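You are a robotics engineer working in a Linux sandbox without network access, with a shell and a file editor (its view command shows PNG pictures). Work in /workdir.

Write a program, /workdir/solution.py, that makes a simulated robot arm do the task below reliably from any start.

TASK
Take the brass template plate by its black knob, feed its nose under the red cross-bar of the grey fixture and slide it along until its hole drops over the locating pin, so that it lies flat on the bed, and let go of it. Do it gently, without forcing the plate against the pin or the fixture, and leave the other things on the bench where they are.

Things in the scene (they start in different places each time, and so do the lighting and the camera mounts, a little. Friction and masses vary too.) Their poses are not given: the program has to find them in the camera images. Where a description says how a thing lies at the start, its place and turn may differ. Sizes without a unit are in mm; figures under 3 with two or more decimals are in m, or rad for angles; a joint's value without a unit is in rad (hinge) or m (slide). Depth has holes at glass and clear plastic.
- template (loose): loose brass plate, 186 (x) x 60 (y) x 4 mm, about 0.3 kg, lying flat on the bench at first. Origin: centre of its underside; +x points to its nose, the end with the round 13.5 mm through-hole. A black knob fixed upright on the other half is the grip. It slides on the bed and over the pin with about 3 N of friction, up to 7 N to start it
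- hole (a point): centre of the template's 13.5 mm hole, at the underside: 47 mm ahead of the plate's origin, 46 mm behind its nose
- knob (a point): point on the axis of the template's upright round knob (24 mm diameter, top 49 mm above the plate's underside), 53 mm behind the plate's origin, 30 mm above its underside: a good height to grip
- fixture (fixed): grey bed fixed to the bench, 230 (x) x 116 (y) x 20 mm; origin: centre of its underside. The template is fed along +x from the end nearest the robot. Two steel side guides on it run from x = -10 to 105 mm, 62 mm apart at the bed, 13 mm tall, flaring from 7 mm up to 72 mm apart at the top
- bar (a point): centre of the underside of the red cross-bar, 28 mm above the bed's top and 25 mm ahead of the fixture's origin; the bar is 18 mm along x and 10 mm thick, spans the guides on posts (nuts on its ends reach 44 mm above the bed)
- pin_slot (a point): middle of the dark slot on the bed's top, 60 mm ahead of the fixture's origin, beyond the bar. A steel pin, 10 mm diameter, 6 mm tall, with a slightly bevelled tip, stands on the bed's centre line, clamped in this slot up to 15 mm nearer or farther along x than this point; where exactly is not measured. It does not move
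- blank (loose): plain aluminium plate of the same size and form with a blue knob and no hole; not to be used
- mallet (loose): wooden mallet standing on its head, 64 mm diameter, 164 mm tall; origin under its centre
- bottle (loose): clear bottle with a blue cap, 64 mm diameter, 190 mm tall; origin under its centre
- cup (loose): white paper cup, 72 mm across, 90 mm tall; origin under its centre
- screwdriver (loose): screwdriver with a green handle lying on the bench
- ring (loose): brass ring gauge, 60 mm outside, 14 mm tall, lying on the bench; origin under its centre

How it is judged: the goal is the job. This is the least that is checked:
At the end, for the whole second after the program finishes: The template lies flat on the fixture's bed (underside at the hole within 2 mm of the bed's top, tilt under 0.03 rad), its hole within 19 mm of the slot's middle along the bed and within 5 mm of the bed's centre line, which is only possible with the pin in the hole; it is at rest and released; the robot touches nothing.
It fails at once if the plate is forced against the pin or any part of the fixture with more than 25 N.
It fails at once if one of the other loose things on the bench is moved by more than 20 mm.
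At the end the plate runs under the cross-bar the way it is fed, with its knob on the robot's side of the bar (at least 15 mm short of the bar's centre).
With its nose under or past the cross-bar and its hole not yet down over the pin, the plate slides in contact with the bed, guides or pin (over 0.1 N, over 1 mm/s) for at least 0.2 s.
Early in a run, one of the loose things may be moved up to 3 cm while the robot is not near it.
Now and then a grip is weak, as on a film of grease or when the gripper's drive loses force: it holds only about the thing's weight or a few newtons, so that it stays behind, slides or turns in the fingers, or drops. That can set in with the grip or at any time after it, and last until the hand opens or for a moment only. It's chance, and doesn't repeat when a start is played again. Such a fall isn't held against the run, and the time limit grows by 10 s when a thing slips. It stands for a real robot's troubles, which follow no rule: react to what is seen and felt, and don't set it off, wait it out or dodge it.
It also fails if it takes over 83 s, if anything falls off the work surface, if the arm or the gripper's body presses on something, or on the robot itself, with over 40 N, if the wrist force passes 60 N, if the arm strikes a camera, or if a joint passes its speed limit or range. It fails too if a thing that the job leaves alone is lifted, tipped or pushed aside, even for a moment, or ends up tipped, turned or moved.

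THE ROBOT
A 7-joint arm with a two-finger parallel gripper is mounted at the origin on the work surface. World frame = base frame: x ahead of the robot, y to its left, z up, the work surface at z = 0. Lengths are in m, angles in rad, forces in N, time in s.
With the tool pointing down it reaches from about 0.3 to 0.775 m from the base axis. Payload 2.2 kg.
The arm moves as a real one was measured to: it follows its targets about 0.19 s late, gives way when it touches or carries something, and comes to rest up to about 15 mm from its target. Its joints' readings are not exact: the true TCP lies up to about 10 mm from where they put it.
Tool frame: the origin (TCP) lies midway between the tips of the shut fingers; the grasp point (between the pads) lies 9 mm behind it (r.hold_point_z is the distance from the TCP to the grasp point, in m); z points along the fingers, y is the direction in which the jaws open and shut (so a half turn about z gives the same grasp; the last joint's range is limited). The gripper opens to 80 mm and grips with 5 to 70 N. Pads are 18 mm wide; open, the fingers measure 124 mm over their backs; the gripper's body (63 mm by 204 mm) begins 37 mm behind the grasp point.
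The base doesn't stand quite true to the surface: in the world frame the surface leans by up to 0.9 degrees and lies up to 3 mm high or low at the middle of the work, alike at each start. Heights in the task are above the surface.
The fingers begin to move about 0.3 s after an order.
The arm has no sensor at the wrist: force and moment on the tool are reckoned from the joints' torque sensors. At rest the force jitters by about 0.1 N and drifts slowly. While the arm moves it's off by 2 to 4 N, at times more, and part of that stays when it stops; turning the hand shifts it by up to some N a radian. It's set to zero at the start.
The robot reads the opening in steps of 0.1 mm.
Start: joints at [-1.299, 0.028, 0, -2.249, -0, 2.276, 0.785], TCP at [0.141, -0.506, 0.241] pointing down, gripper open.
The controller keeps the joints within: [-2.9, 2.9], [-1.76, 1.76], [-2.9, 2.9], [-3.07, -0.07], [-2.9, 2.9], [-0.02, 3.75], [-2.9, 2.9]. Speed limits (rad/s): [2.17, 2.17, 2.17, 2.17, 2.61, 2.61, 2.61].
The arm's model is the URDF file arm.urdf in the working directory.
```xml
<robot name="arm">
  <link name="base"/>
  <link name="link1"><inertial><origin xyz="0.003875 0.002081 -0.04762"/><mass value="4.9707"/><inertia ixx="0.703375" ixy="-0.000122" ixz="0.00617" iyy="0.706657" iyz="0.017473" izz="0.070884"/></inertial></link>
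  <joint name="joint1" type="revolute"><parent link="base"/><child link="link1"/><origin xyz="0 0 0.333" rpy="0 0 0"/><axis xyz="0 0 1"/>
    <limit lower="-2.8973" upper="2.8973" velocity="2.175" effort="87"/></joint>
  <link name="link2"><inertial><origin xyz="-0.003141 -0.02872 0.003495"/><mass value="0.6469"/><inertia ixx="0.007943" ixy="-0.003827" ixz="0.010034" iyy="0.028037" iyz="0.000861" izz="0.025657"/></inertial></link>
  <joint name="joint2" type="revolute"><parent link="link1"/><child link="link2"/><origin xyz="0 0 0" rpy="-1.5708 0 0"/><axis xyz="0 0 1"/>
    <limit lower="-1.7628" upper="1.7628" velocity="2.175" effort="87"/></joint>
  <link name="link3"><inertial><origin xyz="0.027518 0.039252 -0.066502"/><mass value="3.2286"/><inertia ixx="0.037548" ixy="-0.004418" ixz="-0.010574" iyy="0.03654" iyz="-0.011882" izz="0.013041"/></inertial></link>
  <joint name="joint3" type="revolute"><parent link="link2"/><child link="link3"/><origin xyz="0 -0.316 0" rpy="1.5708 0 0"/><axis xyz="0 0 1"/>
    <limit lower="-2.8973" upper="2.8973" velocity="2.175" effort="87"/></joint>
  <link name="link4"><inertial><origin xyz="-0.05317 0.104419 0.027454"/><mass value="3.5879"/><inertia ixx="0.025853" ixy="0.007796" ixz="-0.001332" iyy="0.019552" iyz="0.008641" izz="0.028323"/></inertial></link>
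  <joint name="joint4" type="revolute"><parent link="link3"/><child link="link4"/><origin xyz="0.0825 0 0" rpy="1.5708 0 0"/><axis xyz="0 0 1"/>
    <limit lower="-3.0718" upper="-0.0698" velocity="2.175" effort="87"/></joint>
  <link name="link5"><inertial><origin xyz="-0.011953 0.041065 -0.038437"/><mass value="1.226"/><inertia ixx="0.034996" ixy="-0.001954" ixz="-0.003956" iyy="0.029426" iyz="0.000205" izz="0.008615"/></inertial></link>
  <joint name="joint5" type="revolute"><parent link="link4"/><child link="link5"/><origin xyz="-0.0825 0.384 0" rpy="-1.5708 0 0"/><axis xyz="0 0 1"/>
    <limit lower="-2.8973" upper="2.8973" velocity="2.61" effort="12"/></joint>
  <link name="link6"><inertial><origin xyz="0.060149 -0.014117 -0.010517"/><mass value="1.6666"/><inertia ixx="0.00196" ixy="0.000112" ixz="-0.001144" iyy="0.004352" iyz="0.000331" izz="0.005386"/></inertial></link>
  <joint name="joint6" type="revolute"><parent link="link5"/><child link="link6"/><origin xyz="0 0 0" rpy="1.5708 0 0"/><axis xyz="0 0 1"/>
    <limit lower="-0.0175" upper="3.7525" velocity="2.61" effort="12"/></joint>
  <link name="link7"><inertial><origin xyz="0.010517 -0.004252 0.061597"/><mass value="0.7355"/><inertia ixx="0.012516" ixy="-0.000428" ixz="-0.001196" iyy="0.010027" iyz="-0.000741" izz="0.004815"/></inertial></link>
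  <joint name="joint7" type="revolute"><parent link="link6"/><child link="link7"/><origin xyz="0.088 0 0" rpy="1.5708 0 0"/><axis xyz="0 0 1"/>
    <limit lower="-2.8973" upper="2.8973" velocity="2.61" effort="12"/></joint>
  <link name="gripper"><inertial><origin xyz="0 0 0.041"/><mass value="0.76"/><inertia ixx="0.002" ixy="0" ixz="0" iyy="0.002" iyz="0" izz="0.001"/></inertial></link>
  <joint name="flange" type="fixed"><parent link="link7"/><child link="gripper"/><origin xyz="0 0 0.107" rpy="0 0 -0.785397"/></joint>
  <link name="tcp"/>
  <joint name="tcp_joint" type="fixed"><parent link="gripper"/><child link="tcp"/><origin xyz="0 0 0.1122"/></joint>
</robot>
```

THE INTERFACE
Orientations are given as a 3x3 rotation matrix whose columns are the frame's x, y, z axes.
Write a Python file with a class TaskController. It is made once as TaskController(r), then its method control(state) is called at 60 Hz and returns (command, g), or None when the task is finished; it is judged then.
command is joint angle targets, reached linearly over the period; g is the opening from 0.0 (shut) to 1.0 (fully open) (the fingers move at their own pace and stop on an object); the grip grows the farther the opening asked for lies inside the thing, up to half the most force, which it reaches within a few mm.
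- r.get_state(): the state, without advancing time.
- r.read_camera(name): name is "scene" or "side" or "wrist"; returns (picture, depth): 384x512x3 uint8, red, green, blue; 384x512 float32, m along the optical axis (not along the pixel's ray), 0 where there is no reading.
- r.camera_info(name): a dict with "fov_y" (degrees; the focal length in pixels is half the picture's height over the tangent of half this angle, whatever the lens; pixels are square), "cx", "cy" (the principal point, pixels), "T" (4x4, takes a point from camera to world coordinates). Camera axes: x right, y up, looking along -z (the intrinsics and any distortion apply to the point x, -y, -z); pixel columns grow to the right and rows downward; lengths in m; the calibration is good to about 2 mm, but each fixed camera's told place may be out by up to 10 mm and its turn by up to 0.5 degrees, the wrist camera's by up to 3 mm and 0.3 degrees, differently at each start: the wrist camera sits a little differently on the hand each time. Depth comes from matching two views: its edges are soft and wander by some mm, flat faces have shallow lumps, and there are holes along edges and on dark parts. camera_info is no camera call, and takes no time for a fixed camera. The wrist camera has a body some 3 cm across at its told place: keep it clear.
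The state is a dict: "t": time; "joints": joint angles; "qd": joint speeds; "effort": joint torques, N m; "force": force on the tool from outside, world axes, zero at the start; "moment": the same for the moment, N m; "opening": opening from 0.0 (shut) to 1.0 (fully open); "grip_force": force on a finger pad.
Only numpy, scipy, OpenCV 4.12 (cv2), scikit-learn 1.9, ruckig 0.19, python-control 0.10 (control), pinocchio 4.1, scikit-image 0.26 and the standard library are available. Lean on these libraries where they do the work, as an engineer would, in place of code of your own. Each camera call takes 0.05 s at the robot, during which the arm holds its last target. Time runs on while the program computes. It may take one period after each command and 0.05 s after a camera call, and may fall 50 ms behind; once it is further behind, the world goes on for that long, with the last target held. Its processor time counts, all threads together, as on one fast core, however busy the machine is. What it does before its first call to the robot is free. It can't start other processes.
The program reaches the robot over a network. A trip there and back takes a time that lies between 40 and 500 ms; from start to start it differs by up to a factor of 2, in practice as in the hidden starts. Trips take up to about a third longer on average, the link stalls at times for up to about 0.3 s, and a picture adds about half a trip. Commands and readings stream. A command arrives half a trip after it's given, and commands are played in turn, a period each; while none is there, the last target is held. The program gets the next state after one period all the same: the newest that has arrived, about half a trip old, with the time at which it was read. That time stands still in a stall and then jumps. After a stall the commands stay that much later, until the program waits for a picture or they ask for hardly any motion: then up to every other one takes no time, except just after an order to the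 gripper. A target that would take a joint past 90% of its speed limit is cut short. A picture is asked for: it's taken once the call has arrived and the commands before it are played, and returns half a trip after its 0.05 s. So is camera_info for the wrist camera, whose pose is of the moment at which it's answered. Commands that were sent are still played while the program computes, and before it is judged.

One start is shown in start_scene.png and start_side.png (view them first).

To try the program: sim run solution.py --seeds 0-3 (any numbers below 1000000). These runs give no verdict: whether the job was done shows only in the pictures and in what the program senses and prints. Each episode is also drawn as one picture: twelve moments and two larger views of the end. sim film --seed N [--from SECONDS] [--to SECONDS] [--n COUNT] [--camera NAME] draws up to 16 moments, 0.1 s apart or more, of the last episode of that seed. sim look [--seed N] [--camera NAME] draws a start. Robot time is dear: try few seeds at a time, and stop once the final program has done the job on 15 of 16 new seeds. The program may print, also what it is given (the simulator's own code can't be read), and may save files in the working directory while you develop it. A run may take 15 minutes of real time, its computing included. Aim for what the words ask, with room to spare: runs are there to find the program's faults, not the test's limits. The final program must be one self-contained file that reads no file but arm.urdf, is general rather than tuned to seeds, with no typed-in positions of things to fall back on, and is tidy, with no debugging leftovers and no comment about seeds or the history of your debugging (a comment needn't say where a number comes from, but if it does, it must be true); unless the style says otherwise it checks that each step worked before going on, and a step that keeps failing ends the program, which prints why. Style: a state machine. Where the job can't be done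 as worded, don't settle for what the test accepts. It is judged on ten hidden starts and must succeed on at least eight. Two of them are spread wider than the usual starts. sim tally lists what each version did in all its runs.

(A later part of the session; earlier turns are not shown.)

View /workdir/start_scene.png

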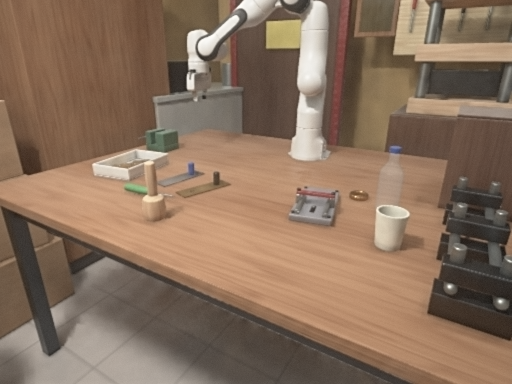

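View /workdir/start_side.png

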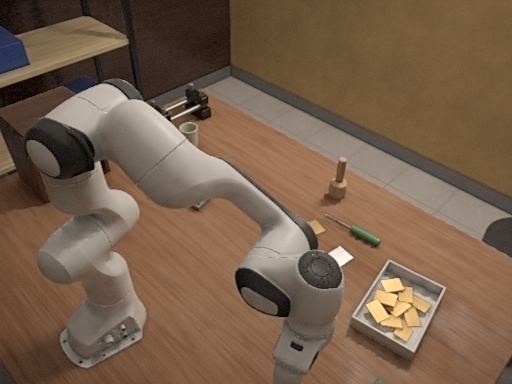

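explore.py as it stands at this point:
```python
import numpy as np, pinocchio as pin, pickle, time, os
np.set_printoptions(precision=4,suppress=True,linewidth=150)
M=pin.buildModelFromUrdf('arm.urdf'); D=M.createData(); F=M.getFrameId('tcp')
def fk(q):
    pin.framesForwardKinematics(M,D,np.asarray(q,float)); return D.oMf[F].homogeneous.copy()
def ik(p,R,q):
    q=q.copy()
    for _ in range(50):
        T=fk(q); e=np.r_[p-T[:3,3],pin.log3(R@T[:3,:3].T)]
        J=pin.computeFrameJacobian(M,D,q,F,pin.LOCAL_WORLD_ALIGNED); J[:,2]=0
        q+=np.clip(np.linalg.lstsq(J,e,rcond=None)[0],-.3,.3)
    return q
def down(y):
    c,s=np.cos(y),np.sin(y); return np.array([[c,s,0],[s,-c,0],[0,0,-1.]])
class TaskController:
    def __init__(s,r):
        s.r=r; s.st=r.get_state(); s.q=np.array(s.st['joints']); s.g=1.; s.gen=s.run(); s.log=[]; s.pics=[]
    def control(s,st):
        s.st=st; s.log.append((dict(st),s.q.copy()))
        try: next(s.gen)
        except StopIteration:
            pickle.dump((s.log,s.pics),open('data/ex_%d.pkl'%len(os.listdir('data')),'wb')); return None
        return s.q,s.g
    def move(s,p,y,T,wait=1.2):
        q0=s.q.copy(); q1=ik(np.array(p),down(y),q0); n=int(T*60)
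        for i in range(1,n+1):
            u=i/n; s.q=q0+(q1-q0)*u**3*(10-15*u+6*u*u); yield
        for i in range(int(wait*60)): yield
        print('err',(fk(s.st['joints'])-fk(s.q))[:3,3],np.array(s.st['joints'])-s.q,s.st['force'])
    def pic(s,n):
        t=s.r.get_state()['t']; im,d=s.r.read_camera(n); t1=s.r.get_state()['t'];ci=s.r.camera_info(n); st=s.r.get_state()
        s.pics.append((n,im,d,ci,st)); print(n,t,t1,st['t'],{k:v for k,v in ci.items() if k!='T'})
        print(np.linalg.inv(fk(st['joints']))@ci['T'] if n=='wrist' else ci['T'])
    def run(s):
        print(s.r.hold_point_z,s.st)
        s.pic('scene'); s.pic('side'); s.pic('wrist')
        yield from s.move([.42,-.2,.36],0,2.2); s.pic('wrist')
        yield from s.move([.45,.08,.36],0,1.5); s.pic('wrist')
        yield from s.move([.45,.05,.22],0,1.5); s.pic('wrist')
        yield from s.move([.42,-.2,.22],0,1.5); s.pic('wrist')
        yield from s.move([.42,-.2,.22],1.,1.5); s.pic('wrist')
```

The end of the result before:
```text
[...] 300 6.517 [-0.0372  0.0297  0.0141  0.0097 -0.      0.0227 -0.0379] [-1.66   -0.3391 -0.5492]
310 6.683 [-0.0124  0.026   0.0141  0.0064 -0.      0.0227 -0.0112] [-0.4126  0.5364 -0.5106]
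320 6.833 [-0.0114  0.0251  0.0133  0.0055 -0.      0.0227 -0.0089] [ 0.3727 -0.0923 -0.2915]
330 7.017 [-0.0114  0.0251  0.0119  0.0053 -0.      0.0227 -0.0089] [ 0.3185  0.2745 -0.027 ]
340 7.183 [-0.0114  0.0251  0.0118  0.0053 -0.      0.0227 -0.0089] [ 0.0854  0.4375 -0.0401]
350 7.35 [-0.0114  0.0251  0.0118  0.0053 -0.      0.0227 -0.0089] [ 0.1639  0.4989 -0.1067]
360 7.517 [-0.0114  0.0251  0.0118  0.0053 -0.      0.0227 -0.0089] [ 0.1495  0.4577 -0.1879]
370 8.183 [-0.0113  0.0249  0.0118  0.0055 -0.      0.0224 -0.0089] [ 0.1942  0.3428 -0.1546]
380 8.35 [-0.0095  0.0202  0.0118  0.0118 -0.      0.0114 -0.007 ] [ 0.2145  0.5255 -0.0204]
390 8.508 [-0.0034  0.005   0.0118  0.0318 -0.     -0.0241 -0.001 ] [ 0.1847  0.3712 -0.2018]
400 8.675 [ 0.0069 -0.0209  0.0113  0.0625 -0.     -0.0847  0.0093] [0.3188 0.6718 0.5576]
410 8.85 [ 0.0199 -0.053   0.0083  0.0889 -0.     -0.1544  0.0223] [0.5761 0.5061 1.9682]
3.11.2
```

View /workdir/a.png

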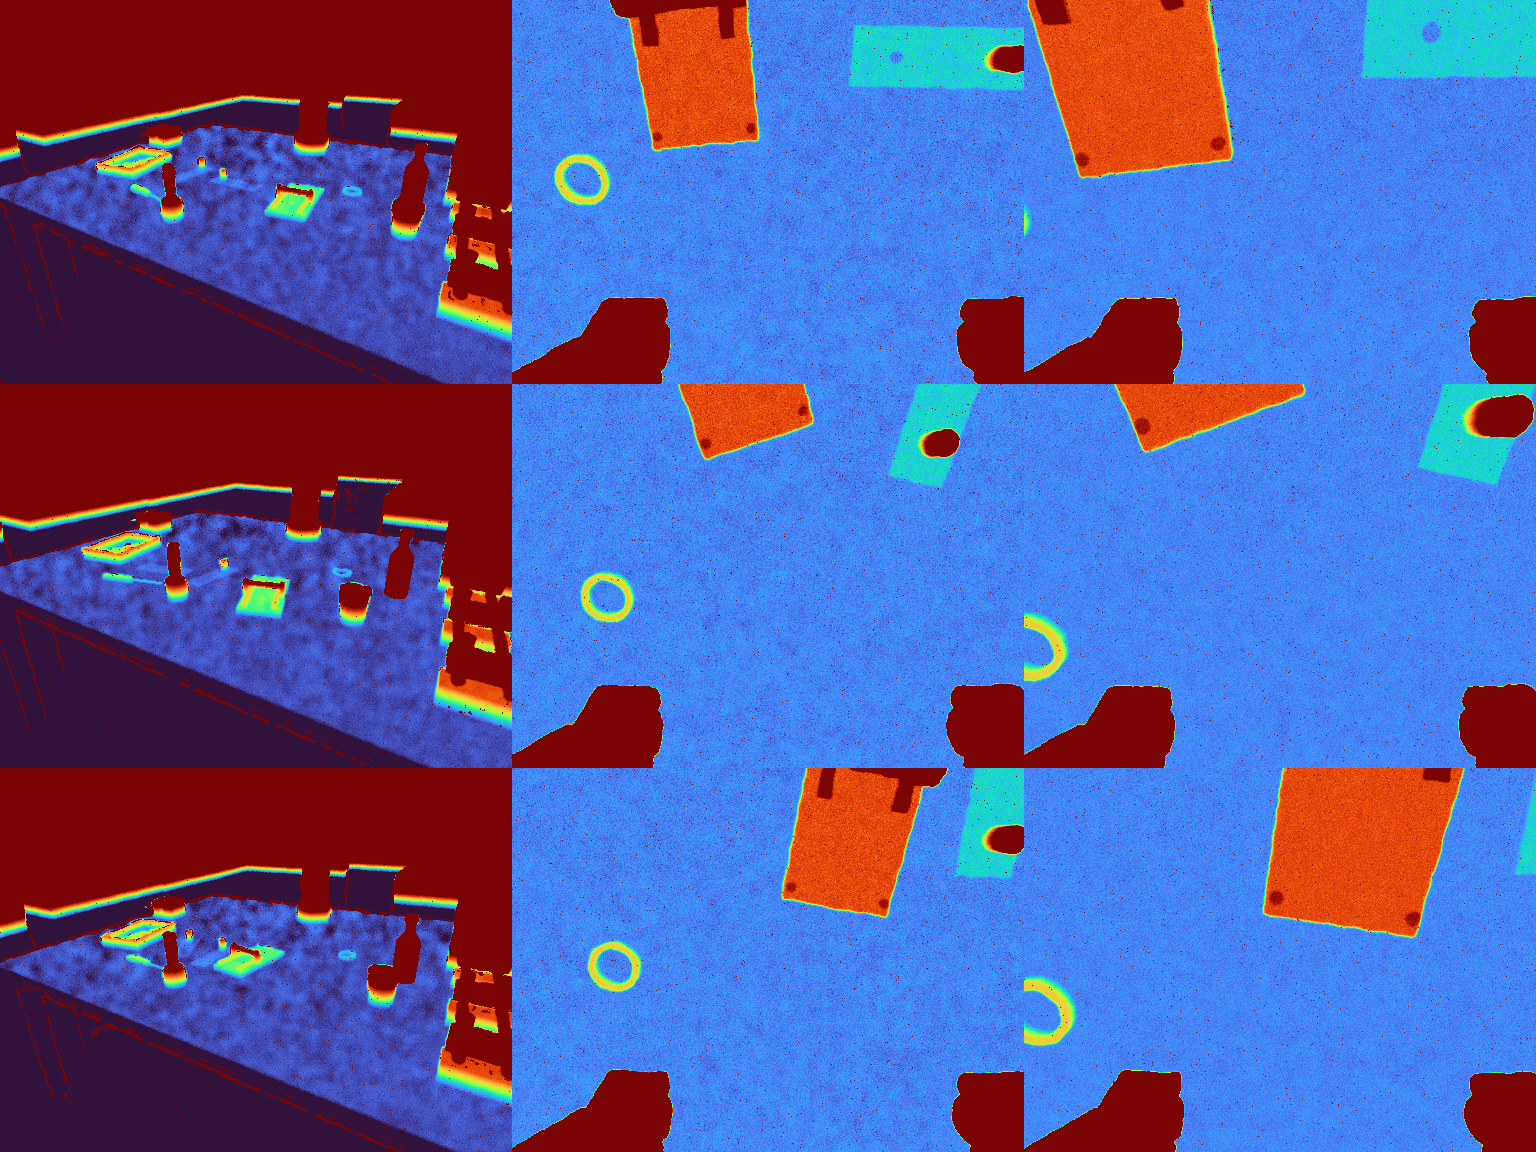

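```bash
cd /workdir; cat > an2.py <<'EOF'
import numpy as np,pickle
from explore import *
import matplotlib; matplotlib.use('Agg'); import matplotlib.pyplot as plt
log,p=pickle.load(open(f'data/ex_0.pkl','rb'))
t=np.array([l[0]['t'] for l in log]);q=np.array([l[0]['joints'] for l in log]);c=np.array([l[1] for l in log]);e=np.array([l[0]['effort'] for l in log]);v=np.array([l[0]['qd'] for l in log])
Kq=np.diag([40,30,50,25,35,25,10.])
for kx in (400,750):
  for n,im,d,ci,st in p[3:]:
    i=np.argmin(abs(t-st['t']))-1
    J=pin.computeFrameJacobian(M,D,q[i],M.getFrameId('gripper'),pin.LOCAL_WORLD_ALIGNED)
    K=Kq+J.T@np.diag([kx]*3+[15]*3)@J
    print(kx,K@(c[i]-q[i]), e[i]-pin.computeGeneralizedGravity(M,D,q[i]))
fig,ax=plt.subplots(7,2,figsize=(18,14))
for j in range(7):
    ax[j,0].plot(q[:,j]);ax[j,0].plot(c[:,j]);ax[j,1].plot(v[:,j])
plt.tight_layout();plt.savefig('a.png')
print(t[:20])
EOF
python an2.py
```

View /workdir/a.png

```text
400 [ 0.3185 -2.1926 -0.8812  0.5694 -0.0898 -0.7125 -0.3919] [ 1.7472 -2.5546  0.5314  1.4337  0.1731 -0.5435 -0.4197]
400 [ 0.2954 -2.3958 -0.8145  0.6438  0.0921 -0.6467  0.2248] [ 0.4597 -1.7532 -0.713   0.6802  0.142  -0.6513  0.2801]
400 [-0.7517 -1.0392 -0.6399  0.6219 -0.1492  0.8079 -0.4009] [-0.6752 -1.1569 -0.5913  1.711  -0.1615  1.1381 -0.3439]
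400 [-0.2024 -0.5335  0.5107  1.8106 -0.1756  0.6934 -0.3966] [-0.2764 -1.6004  0.4358  3.5592 -0.1712  1.174  -0.2868]
400 [-0.2035 -0.5238  0.5101  1.7937 -0.1742  0.6887 -0.3921] [ 0.2496 -0.581   0.9572  1.9368 -0.1833  0.6095 -0.3607]
750 [ 0.0207 -3.5842 -1.1958  1.2304 -0.1278 -0.7451 -0.3919] [ 1.7472 -2.5546  0.5314  1.4337  0.1731 -0.5435 -0.4197]
750 [ 0.2493 -3.8704 -0.8677  1.3615  0.0856 -0.6792  0.2248] [ 0.4597 -1.7532 -0.713   0.6802  0.142  -0.6513  0.2801]
750 [-1.3658 -1.4846 -1.2483  1.0328 -0.1677  0.8944 -0.4009] [-0.6752 -1.1569 -0.5913  1.711  -0.1615  1.1381 -0.3439]
750 [-0.2845 -1.0375  0.4296  2.8924 -0.1779  0.9972 -0.3966] [-0.2764 -1.6004  0.4358  3.5592 -0.1712  1.174  -0.2868]
750 [-0.2844 -1.0205  0.4301  2.8647 -0.1764  0.9898 -0.3921] [ 0.2496 -0.581   0.9572  1.9368 -0.1833  0.6095 -0.3607]
[0.     0.8167 0.8333 0.85   0.8667 0.8833 0.9    0.9167 0.9333 0.9417 0.975  0.9917 1.0083 1.0167 1.0333 1.05   1.0667 1.0917 1.1    1.1167]
```

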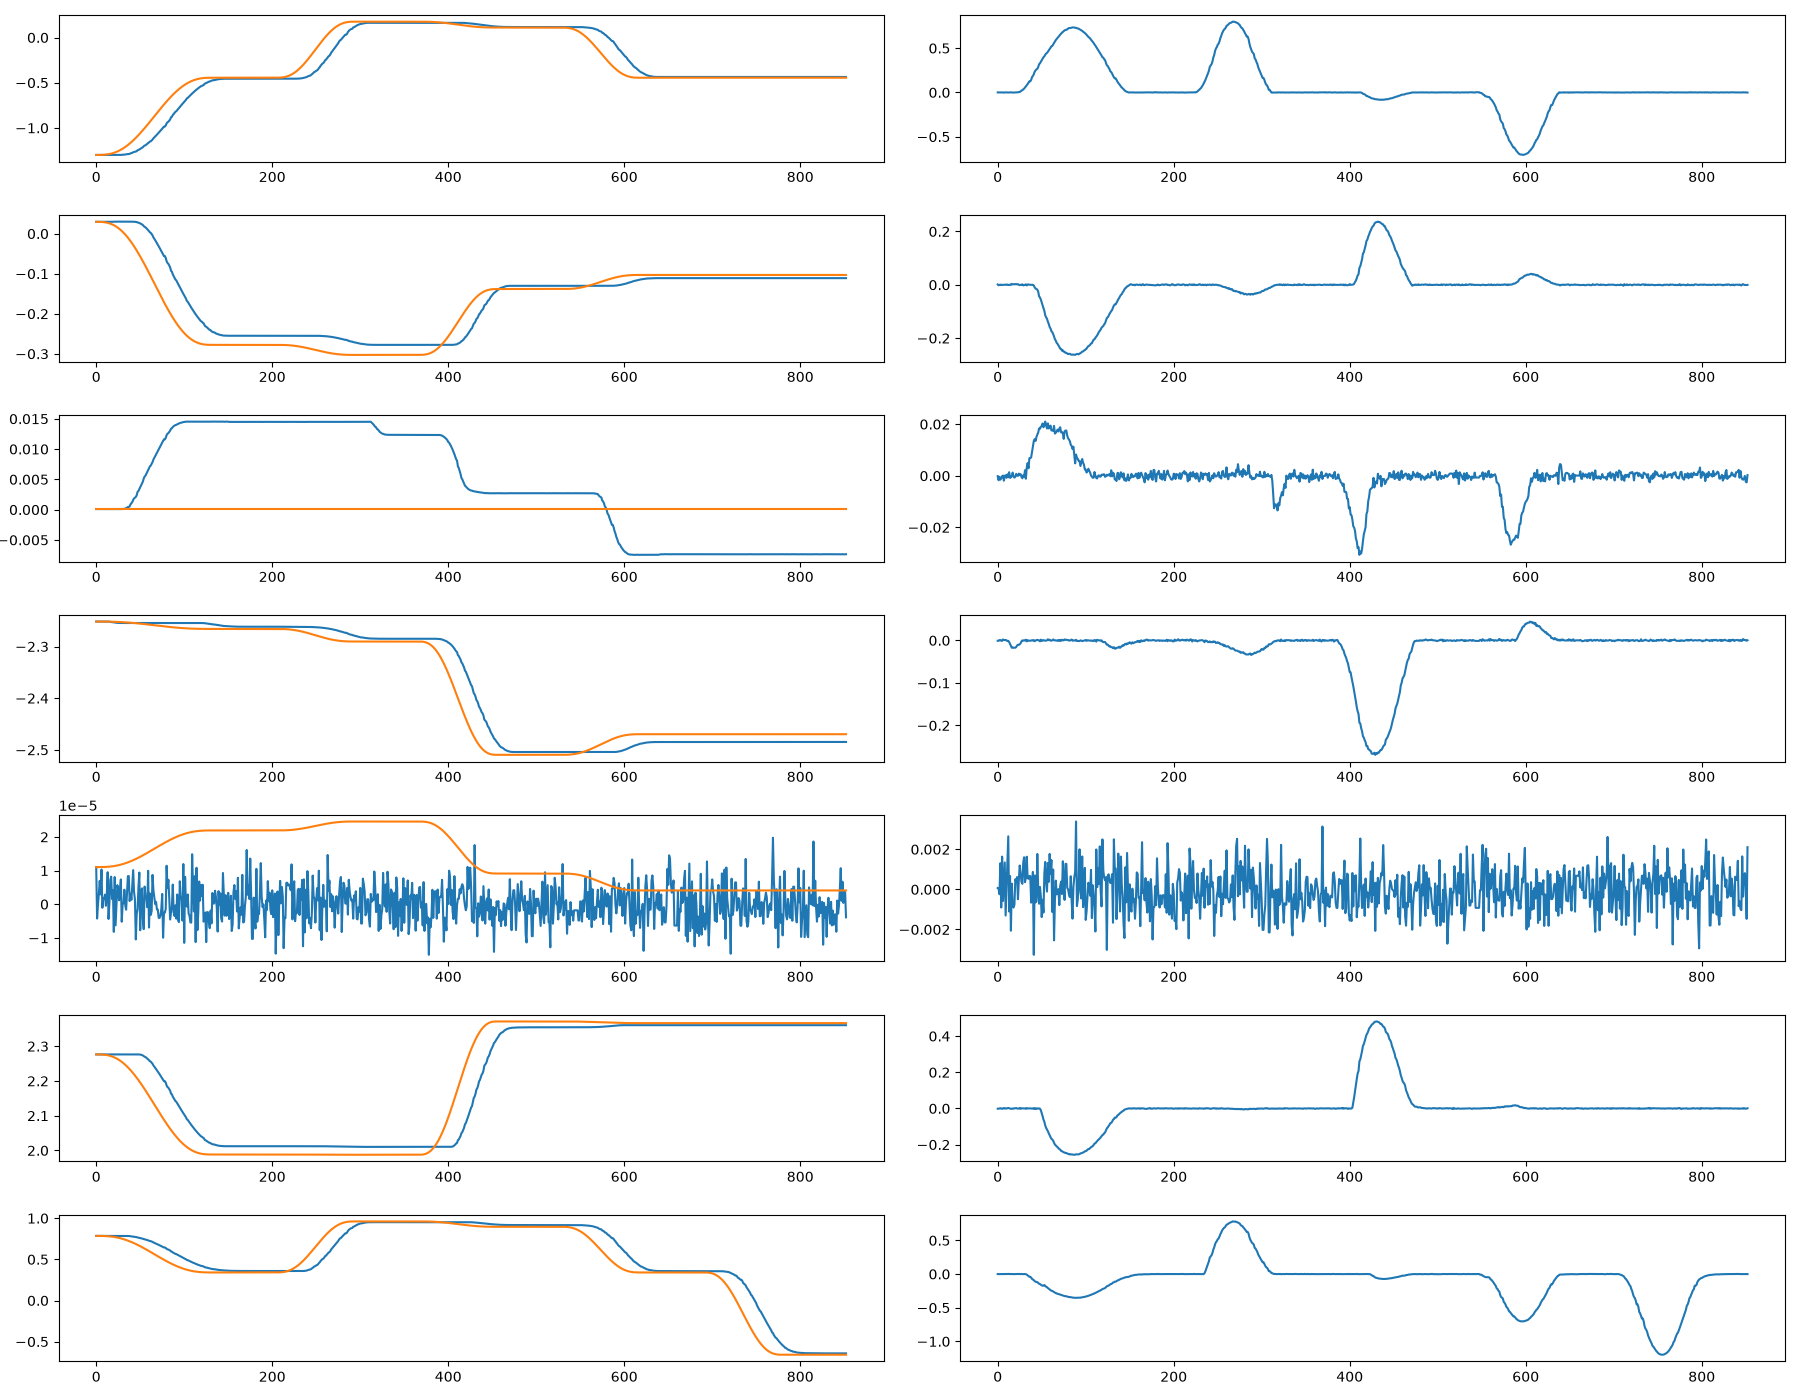

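```bash
cd /workdir; cat > explore2.py <<'EOF'
from explore import *
import explore
from scipy.spatial.transform import Rotation as Ro
class TaskController(explore.TaskController):
    ID=False
    def go(s,p,R,T,wait=.8):
        q0=s.q.copy(); q1=ik(np.array(p),R,q0); n=int(T*60)
        for i in range(1,n+1):
            u=i/n; s.q=q0+(q1-q0)*u**3*(10-15*u+6*u*u); yield
        for i in range(int(wait*60)): yield
    def pic(s,n):
        im,d=s.r.read_camera(n); ci=s.r.camera_info(n); s.pics.append((n,im,d,ci,s.r.get_state()))
    def run(s):
        s.pic('scene')
        R=Ro.from_euler('y',-.3).as_matrix()@down(0)
        yield from s.go([.52,-.12,.42],R,2.2); s.pic('wrist')
        if s.ID:
            yield from s.go([.55,.0,.28],down(0),1.5); s.pic('wrist')
            q0=s.q.copy(); w=np.array([.9,1.23,.71,1.07,1.41,.83,1.31]); 
            for A,k,T in((.05,1,14),(.07,2.2,7),(.015,1,10)):
              for i in range(60*T):
                t=i/60; s.q=q0+A*np.sin(w*k*t)*min(1,t,T-t)*np.array([1,1,1,1,2,2,2]); yield
        else:
            yield from s.go([.62,.05,.26],down(0),1.4); s.pic('wrist')
            yield from s.go([.6,-.22,.26],down(0),1.4); s.pic('wrist')
EOF
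sed 's/ID=False/ID=True/' explore2.py > explore3.py
python - <<'EOF'
b=open('explore.py').read().replace('class TaskController','class Base').replace("'data/ex_%d.pkl'%len(os.listdir('data'))","'data/%s_%d.pkl'%('id' if s.ID else 'sv',int(s.pics[0][1].sum())%100000)")
for f in('explore2.py','explore3.py'):
    s=open(f).read().replace('from explore import *\nimport explore\n',b).replace('explore.TaskController','Base'); open(f,'w').write(s)
EOF
sim run explore3.py --seeds 4; sim run explore2.py --seeds 5-12; ls data
python -c "
import cv2,numpy as np,pickle,glob
I=[pickle.load(open(f,'rb'))[1] for f in sorted(glob.glob('data/sv*'))]
cv2.imwrite('a.png',np.vstack([np.hstack([p[k][1][...,::-1] for p in I[4*j:4*j+4]]) for k in (1,2) for j in (0,1)]))"
```

View /workdir/a.png

```text
seed 4: ran (39.18 s)
  peaks (forces smoothed over 0.04 s; joint_speed as a share of its limit): {'wrist_N': 1.16, 'joint_speed': 0.41}
seed 4 drawn, picture: /workdir/pics/film_4_4.png
1 run
seed 5: ran (10.17 s)
  peaks (forces smoothed over 0.04 s; joint_speed as a share of its limit): {'wrist_N': 1.54, 'joint_speed': 0.42}
seed 6: ran (10.12 s)
  peaks (forces smoothed over 0.04 s; joint_speed as a share of its limit): {'wrist_N': 3.01, 'joint_speed': 0.45}
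seed 7: ran (10.15 s)
  peaks (forces smoothed over 0.04 s; joint_speed as a share of its limit): {'wrist_N': 1.4, 'joint_speed': 0.41}
seed 8: ran (10.03 s)
  peaks (forces smoothed over 0.04 s; joint_speed as a share of its limit): {'wrist_N': 1.41, 'joint_speed': 0.41}
seed 9: ran (10.1 s)
  peaks (forces smoothed over 0.04 s; joint_speed as a share of its limit): {'wrist_N': 1.39, 'joint_speed': 0.42}
seed 10: ran (10.12 s)
  peaks (forces smoothed over 0.04 s; joint_speed as a share of its limit): {'wrist_N': 1.94, 'joint_speed': 0.43}
seed 11: ran (9.97 s)
  peaks (forces smoothed over 0.04 s; joint_speed as a share of its limit): {'wrist_N': 1.35, 'joint_speed': 0.42}
seed 12: ran (10.52 s)
  peaks (forces smoothed over 0.04 s; joint_speed as a share of its limit): {'wrist_N': 1.38, 'joint_speed': 0.41}
seed 5 drawn, picture: /workdir/pics/film_12_5.png
seed 6 drawn, picture: /workdir/pics/film_12_6.png
seed 7 drawn, picture: /workdir/pics/film_12_7.png
seed 8 drawn, picture: /workdir/pics/film_12_8.png
seed 9 drawn, picture: /workdir/pics/film_12_9.png
seed 10 drawn, picture: /workdir/pics/film_12_10.png
seed 11 drawn, picture: /workdir/pics/film_12_11.png
seed 12 drawn, picture: /workdir/pics/film_12_12.png
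8 run
ex_0.pkl
ex_1.pkl
ex_2.pkl
id_66314.pkl
sv_12246.pkl
sv_35993.pkl
sv_40722.pkl
sv_42883.pkl
sv_45116.pkl
sv_70586.pkl
sv_85268.pkl
sv_97682.pkl
```

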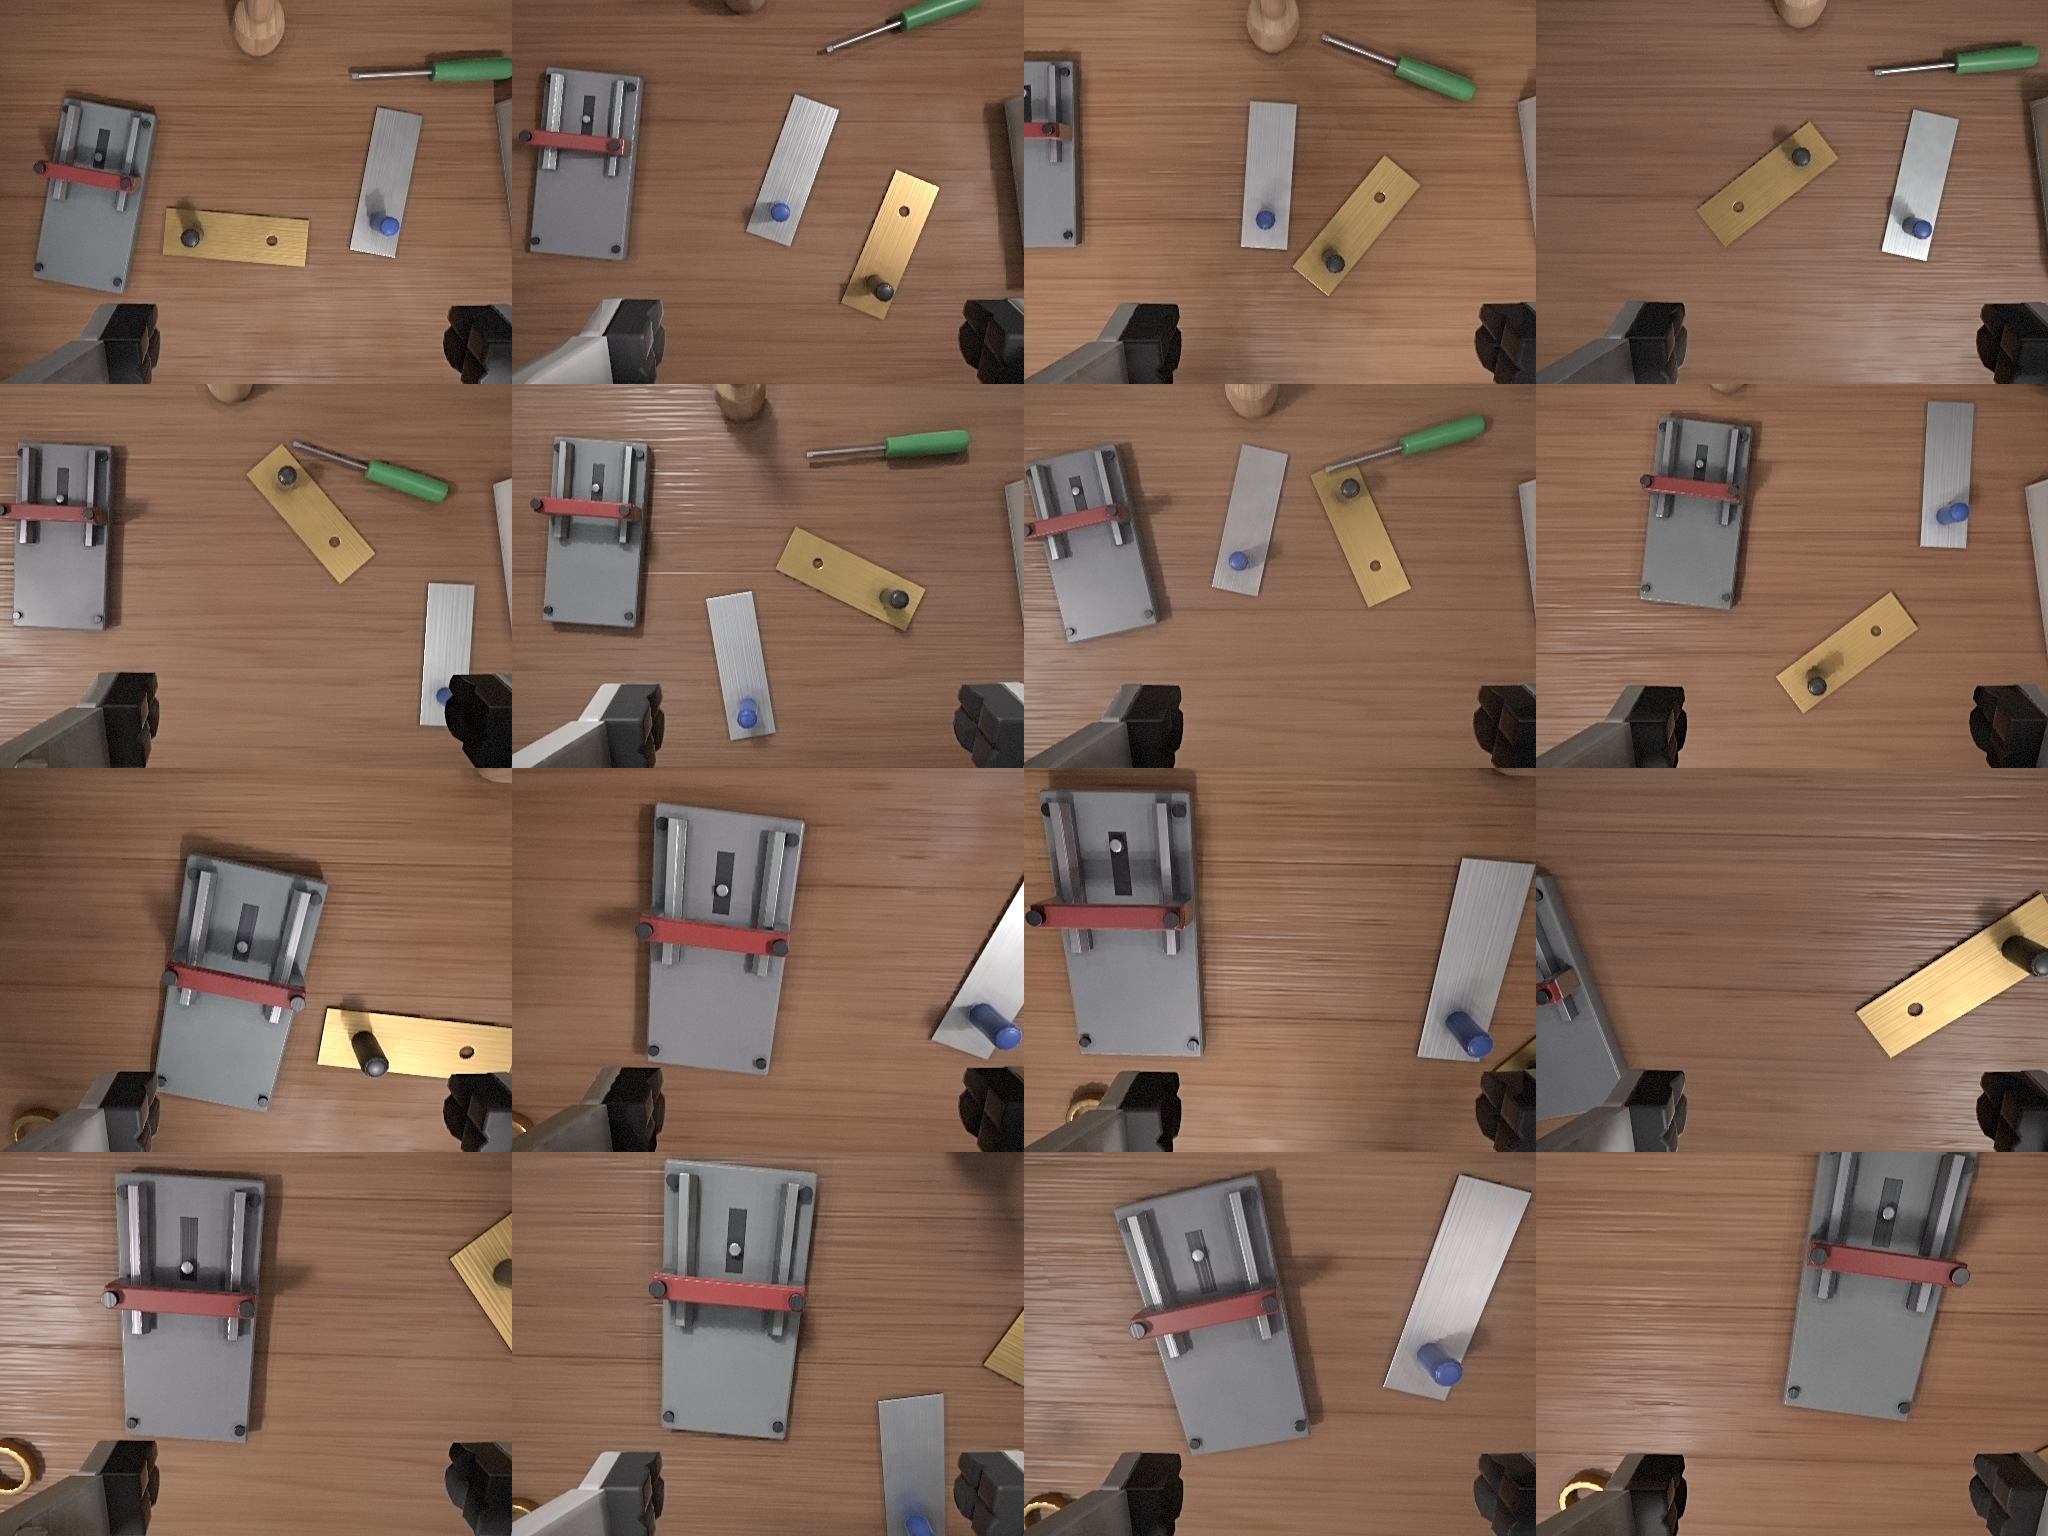

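```bash
cd /workdir; cat > an3.py <<'EOF'
import numpy as np,pickle,glob
from explore import *
from scipy.signal import savgol_filter as sg
import matplotlib; matplotlib.use('Agg'); import matplotlib.pyplot as plt
log,p=pickle.load(open(glob.glob('data/id*')[0],'rb'))
log=log[330:]
t=np.array([l[0]['t'] for l in log]);q=np.array([l[0]['joints'] for l in log]);c=np.array([l[1] for l in log]);e=np.array([l[0]['effort'] for l in log])
print(np.percentile(t-np.arange(len(t))/60,[0,5,50,95,100]))
tt=np.median(t-np.arange(len(t))/60)+np.arange(len(t))/60
q=np.array([np.interp(tt,t,q[:,j]) for j in range(7)]).T
v=sg(q,13,3,deriv=1,delta=1/60,axis=0);a=sg(q,21,3,deriv=2,delta=1/60,axis=0)
Kq=np.array([40,30,50,25,35,25,10.]);Dq=np.array([4,6,5,5,3,2,1.])
G=np.array([pin.computeGeneralizedGravity(M,D,x).copy() for x in q])
Ma=np.array([pin.rnea(M,D,*x).copy() for x in zip(q,v,a)])-G
for fr in('gripper','tcp'):
  J=np.array([pin.computeFrameJacobian(M,D,x,M.getFrameId(fr),pin.LOCAL_WORLD_ALIGNED).copy() for x in q])
  A=np.einsum('nij,nik->njk',J[:,:3],J[:,:3]);B=np.einsum('nij,nik->njk',J[:,3:],J[:,3:])
  for dl in (6,8,10,12,14):
    E=np.roll(c,dl,0)-q; mv=lambda X,y:np.einsum('nij,nj->ni',X,y)
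    X=[];Y=[]
    for j in range(7):
        m=abs(v[:,j])>.008; m[:30]=0
        Z=np.zeros((m.sum(),5+28)); Z[:,:5]=np.c_[mv(A,E)[m,j],mv(B,E)[m,j],-mv(A,v)[m,j],-mv(B,v)[m,j],-Ma[m,j]]
        Z[:,5+j]=-1.*(v[m,j]>0);Z[:,12+j]=-1.*(v[m,j]<0);Z[:,19+j]=-v[m,j];Z[:,26+j]=-a[m,j]
        X.append(Z);Y.append(-Kq[j]*E[m,j])
    x,res,*_=np.linalg.lstsq(np.vstack(X),np.concatenate(Y),rcond=None)
    print(fr,dl,np.sqrt(res/len(np.concatenate(Y))),x[:5]); 
    if dl==10: print(x[5:].reshape(4,7))
J=np.array([pin.computeFrameJacobian(M,D,x,M.getFrameId('gripper'),pin.LOCAL_WORLD_ALIGNED).copy() for x in q])
E=np.roll(c,10,0)-q
tau=Kq*E+np.einsum('nij,i,nik,nk->nj',J,np.array([400]*3+[15]*3),J,E)-Dq*v-np.einsum('nij,i,nik,nk->nj',J,np.array([37]*3+[2]*3),J,v)
fig,ax=plt.subplots(7,2,figsize=(18,14))
for j in range(7):
    ax[j,0].plot(v[30:,j],(tau-Ma)[30:,j],'.',ms=2);ax[j,1].plot(e[30:,j]-G[30:,j]);ax[j,1].plot(tau[30:,j])
plt.tight_layout();plt.savefig('a.png')
import cv2
p=pickle.load(open('data/sv_85268.pkl','rb'))[1]
print(p[3][2][310:380:10,90:150:10])
cv2.imwrite('b.png',np.hstack([cv2.resize(p[k][1][:192,128:384,::-1],None,fx=3,fy=3) for k in(1,3)]))
EOF
python an3.py
```

View /workdir/a.png

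View /workdir/b.png

```text
[6.475  6.6667 6.6833 6.6834 6.6917]
gripper 6 [0.2266] [21.9267  0.0114 -4.984  -0.1627  0.0486]
gripper 8 [0.2043] [42.1187  0.4793 -0.4709 -0.0335  0.2167]
gripper 10 [0.1853] [64.7232  0.9457  3.6718  0.0634  0.3396]
[[ 0.3479  0.051   0.3211  0.6339  0.5614  0.3083  0.0623]
 [-0.4005 -1.0276 -0.3474 -0.0299 -0.4586 -0.664  -0.1594]
 [14.393   9.4181 17.4738  9.4766  8.3723  6.7572  2.7817]
 [ 1.7334  1.6585  1.596   1.1882  1.0514  0.7079  0.3471]]
gripper 12 [0.1697] [86.1791  1.3004  6.3955  0.0968  0.3868]
gripper 14 [0.1581] [101.1164   1.4104   6.6653   0.048    0.3433]
tcp 6 [0.2314] [ 7.4404  0.3421 -5.0797 -0.2254 -0.1243]
tcp 8 [0.2104] [17.9845  0.9309 -2.7135 -0.0657 -0.0196]
tcp 10 [0.1927] [29.7753  1.4371 -0.4999  0.0292  0.0534]
[[ 0.3038  0.0962  0.3158  0.5253  0.5786  0.3118  0.0683]
 [-0.3426 -0.8338 -0.2998 -0.1136 -0.4767 -0.6963 -0.1678]
 [13.5599  8.582  15.8129  8.9245  8.6897  7.0986  2.9862]
 [ 1.9805  1.6823  1.3321  1.2852  1.0698  0.7679  0.3921]]
tcp 12 [0.1784] [42.2281  1.6627  1.3077  0.0095  0.0865]
tcp 14 [0.1673] [54.7047  1.3701  2.5012 -0.1578  0.0811]
[[0.3314 0.0966 0.098  0.0983 0.0973 0.0987]
 [0.0935 0.0947 0.0945 0.0938 0.0945 0.0937]
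 [0.0904 0.0917 0.0912 0.0912 0.0922 0.092 ]
 [0.0874 0.0886 0.089  0.0889 0.0895 0.0898]
 [0.0864 0.0884 0.0909 0.089  0.0902 0.0905]
 [0.0857 0.0882 0.0907 0.     0.     0.0908]
 [0.0861 0.0891 0.0911 0.0923 0.0919 0.0936]]
```

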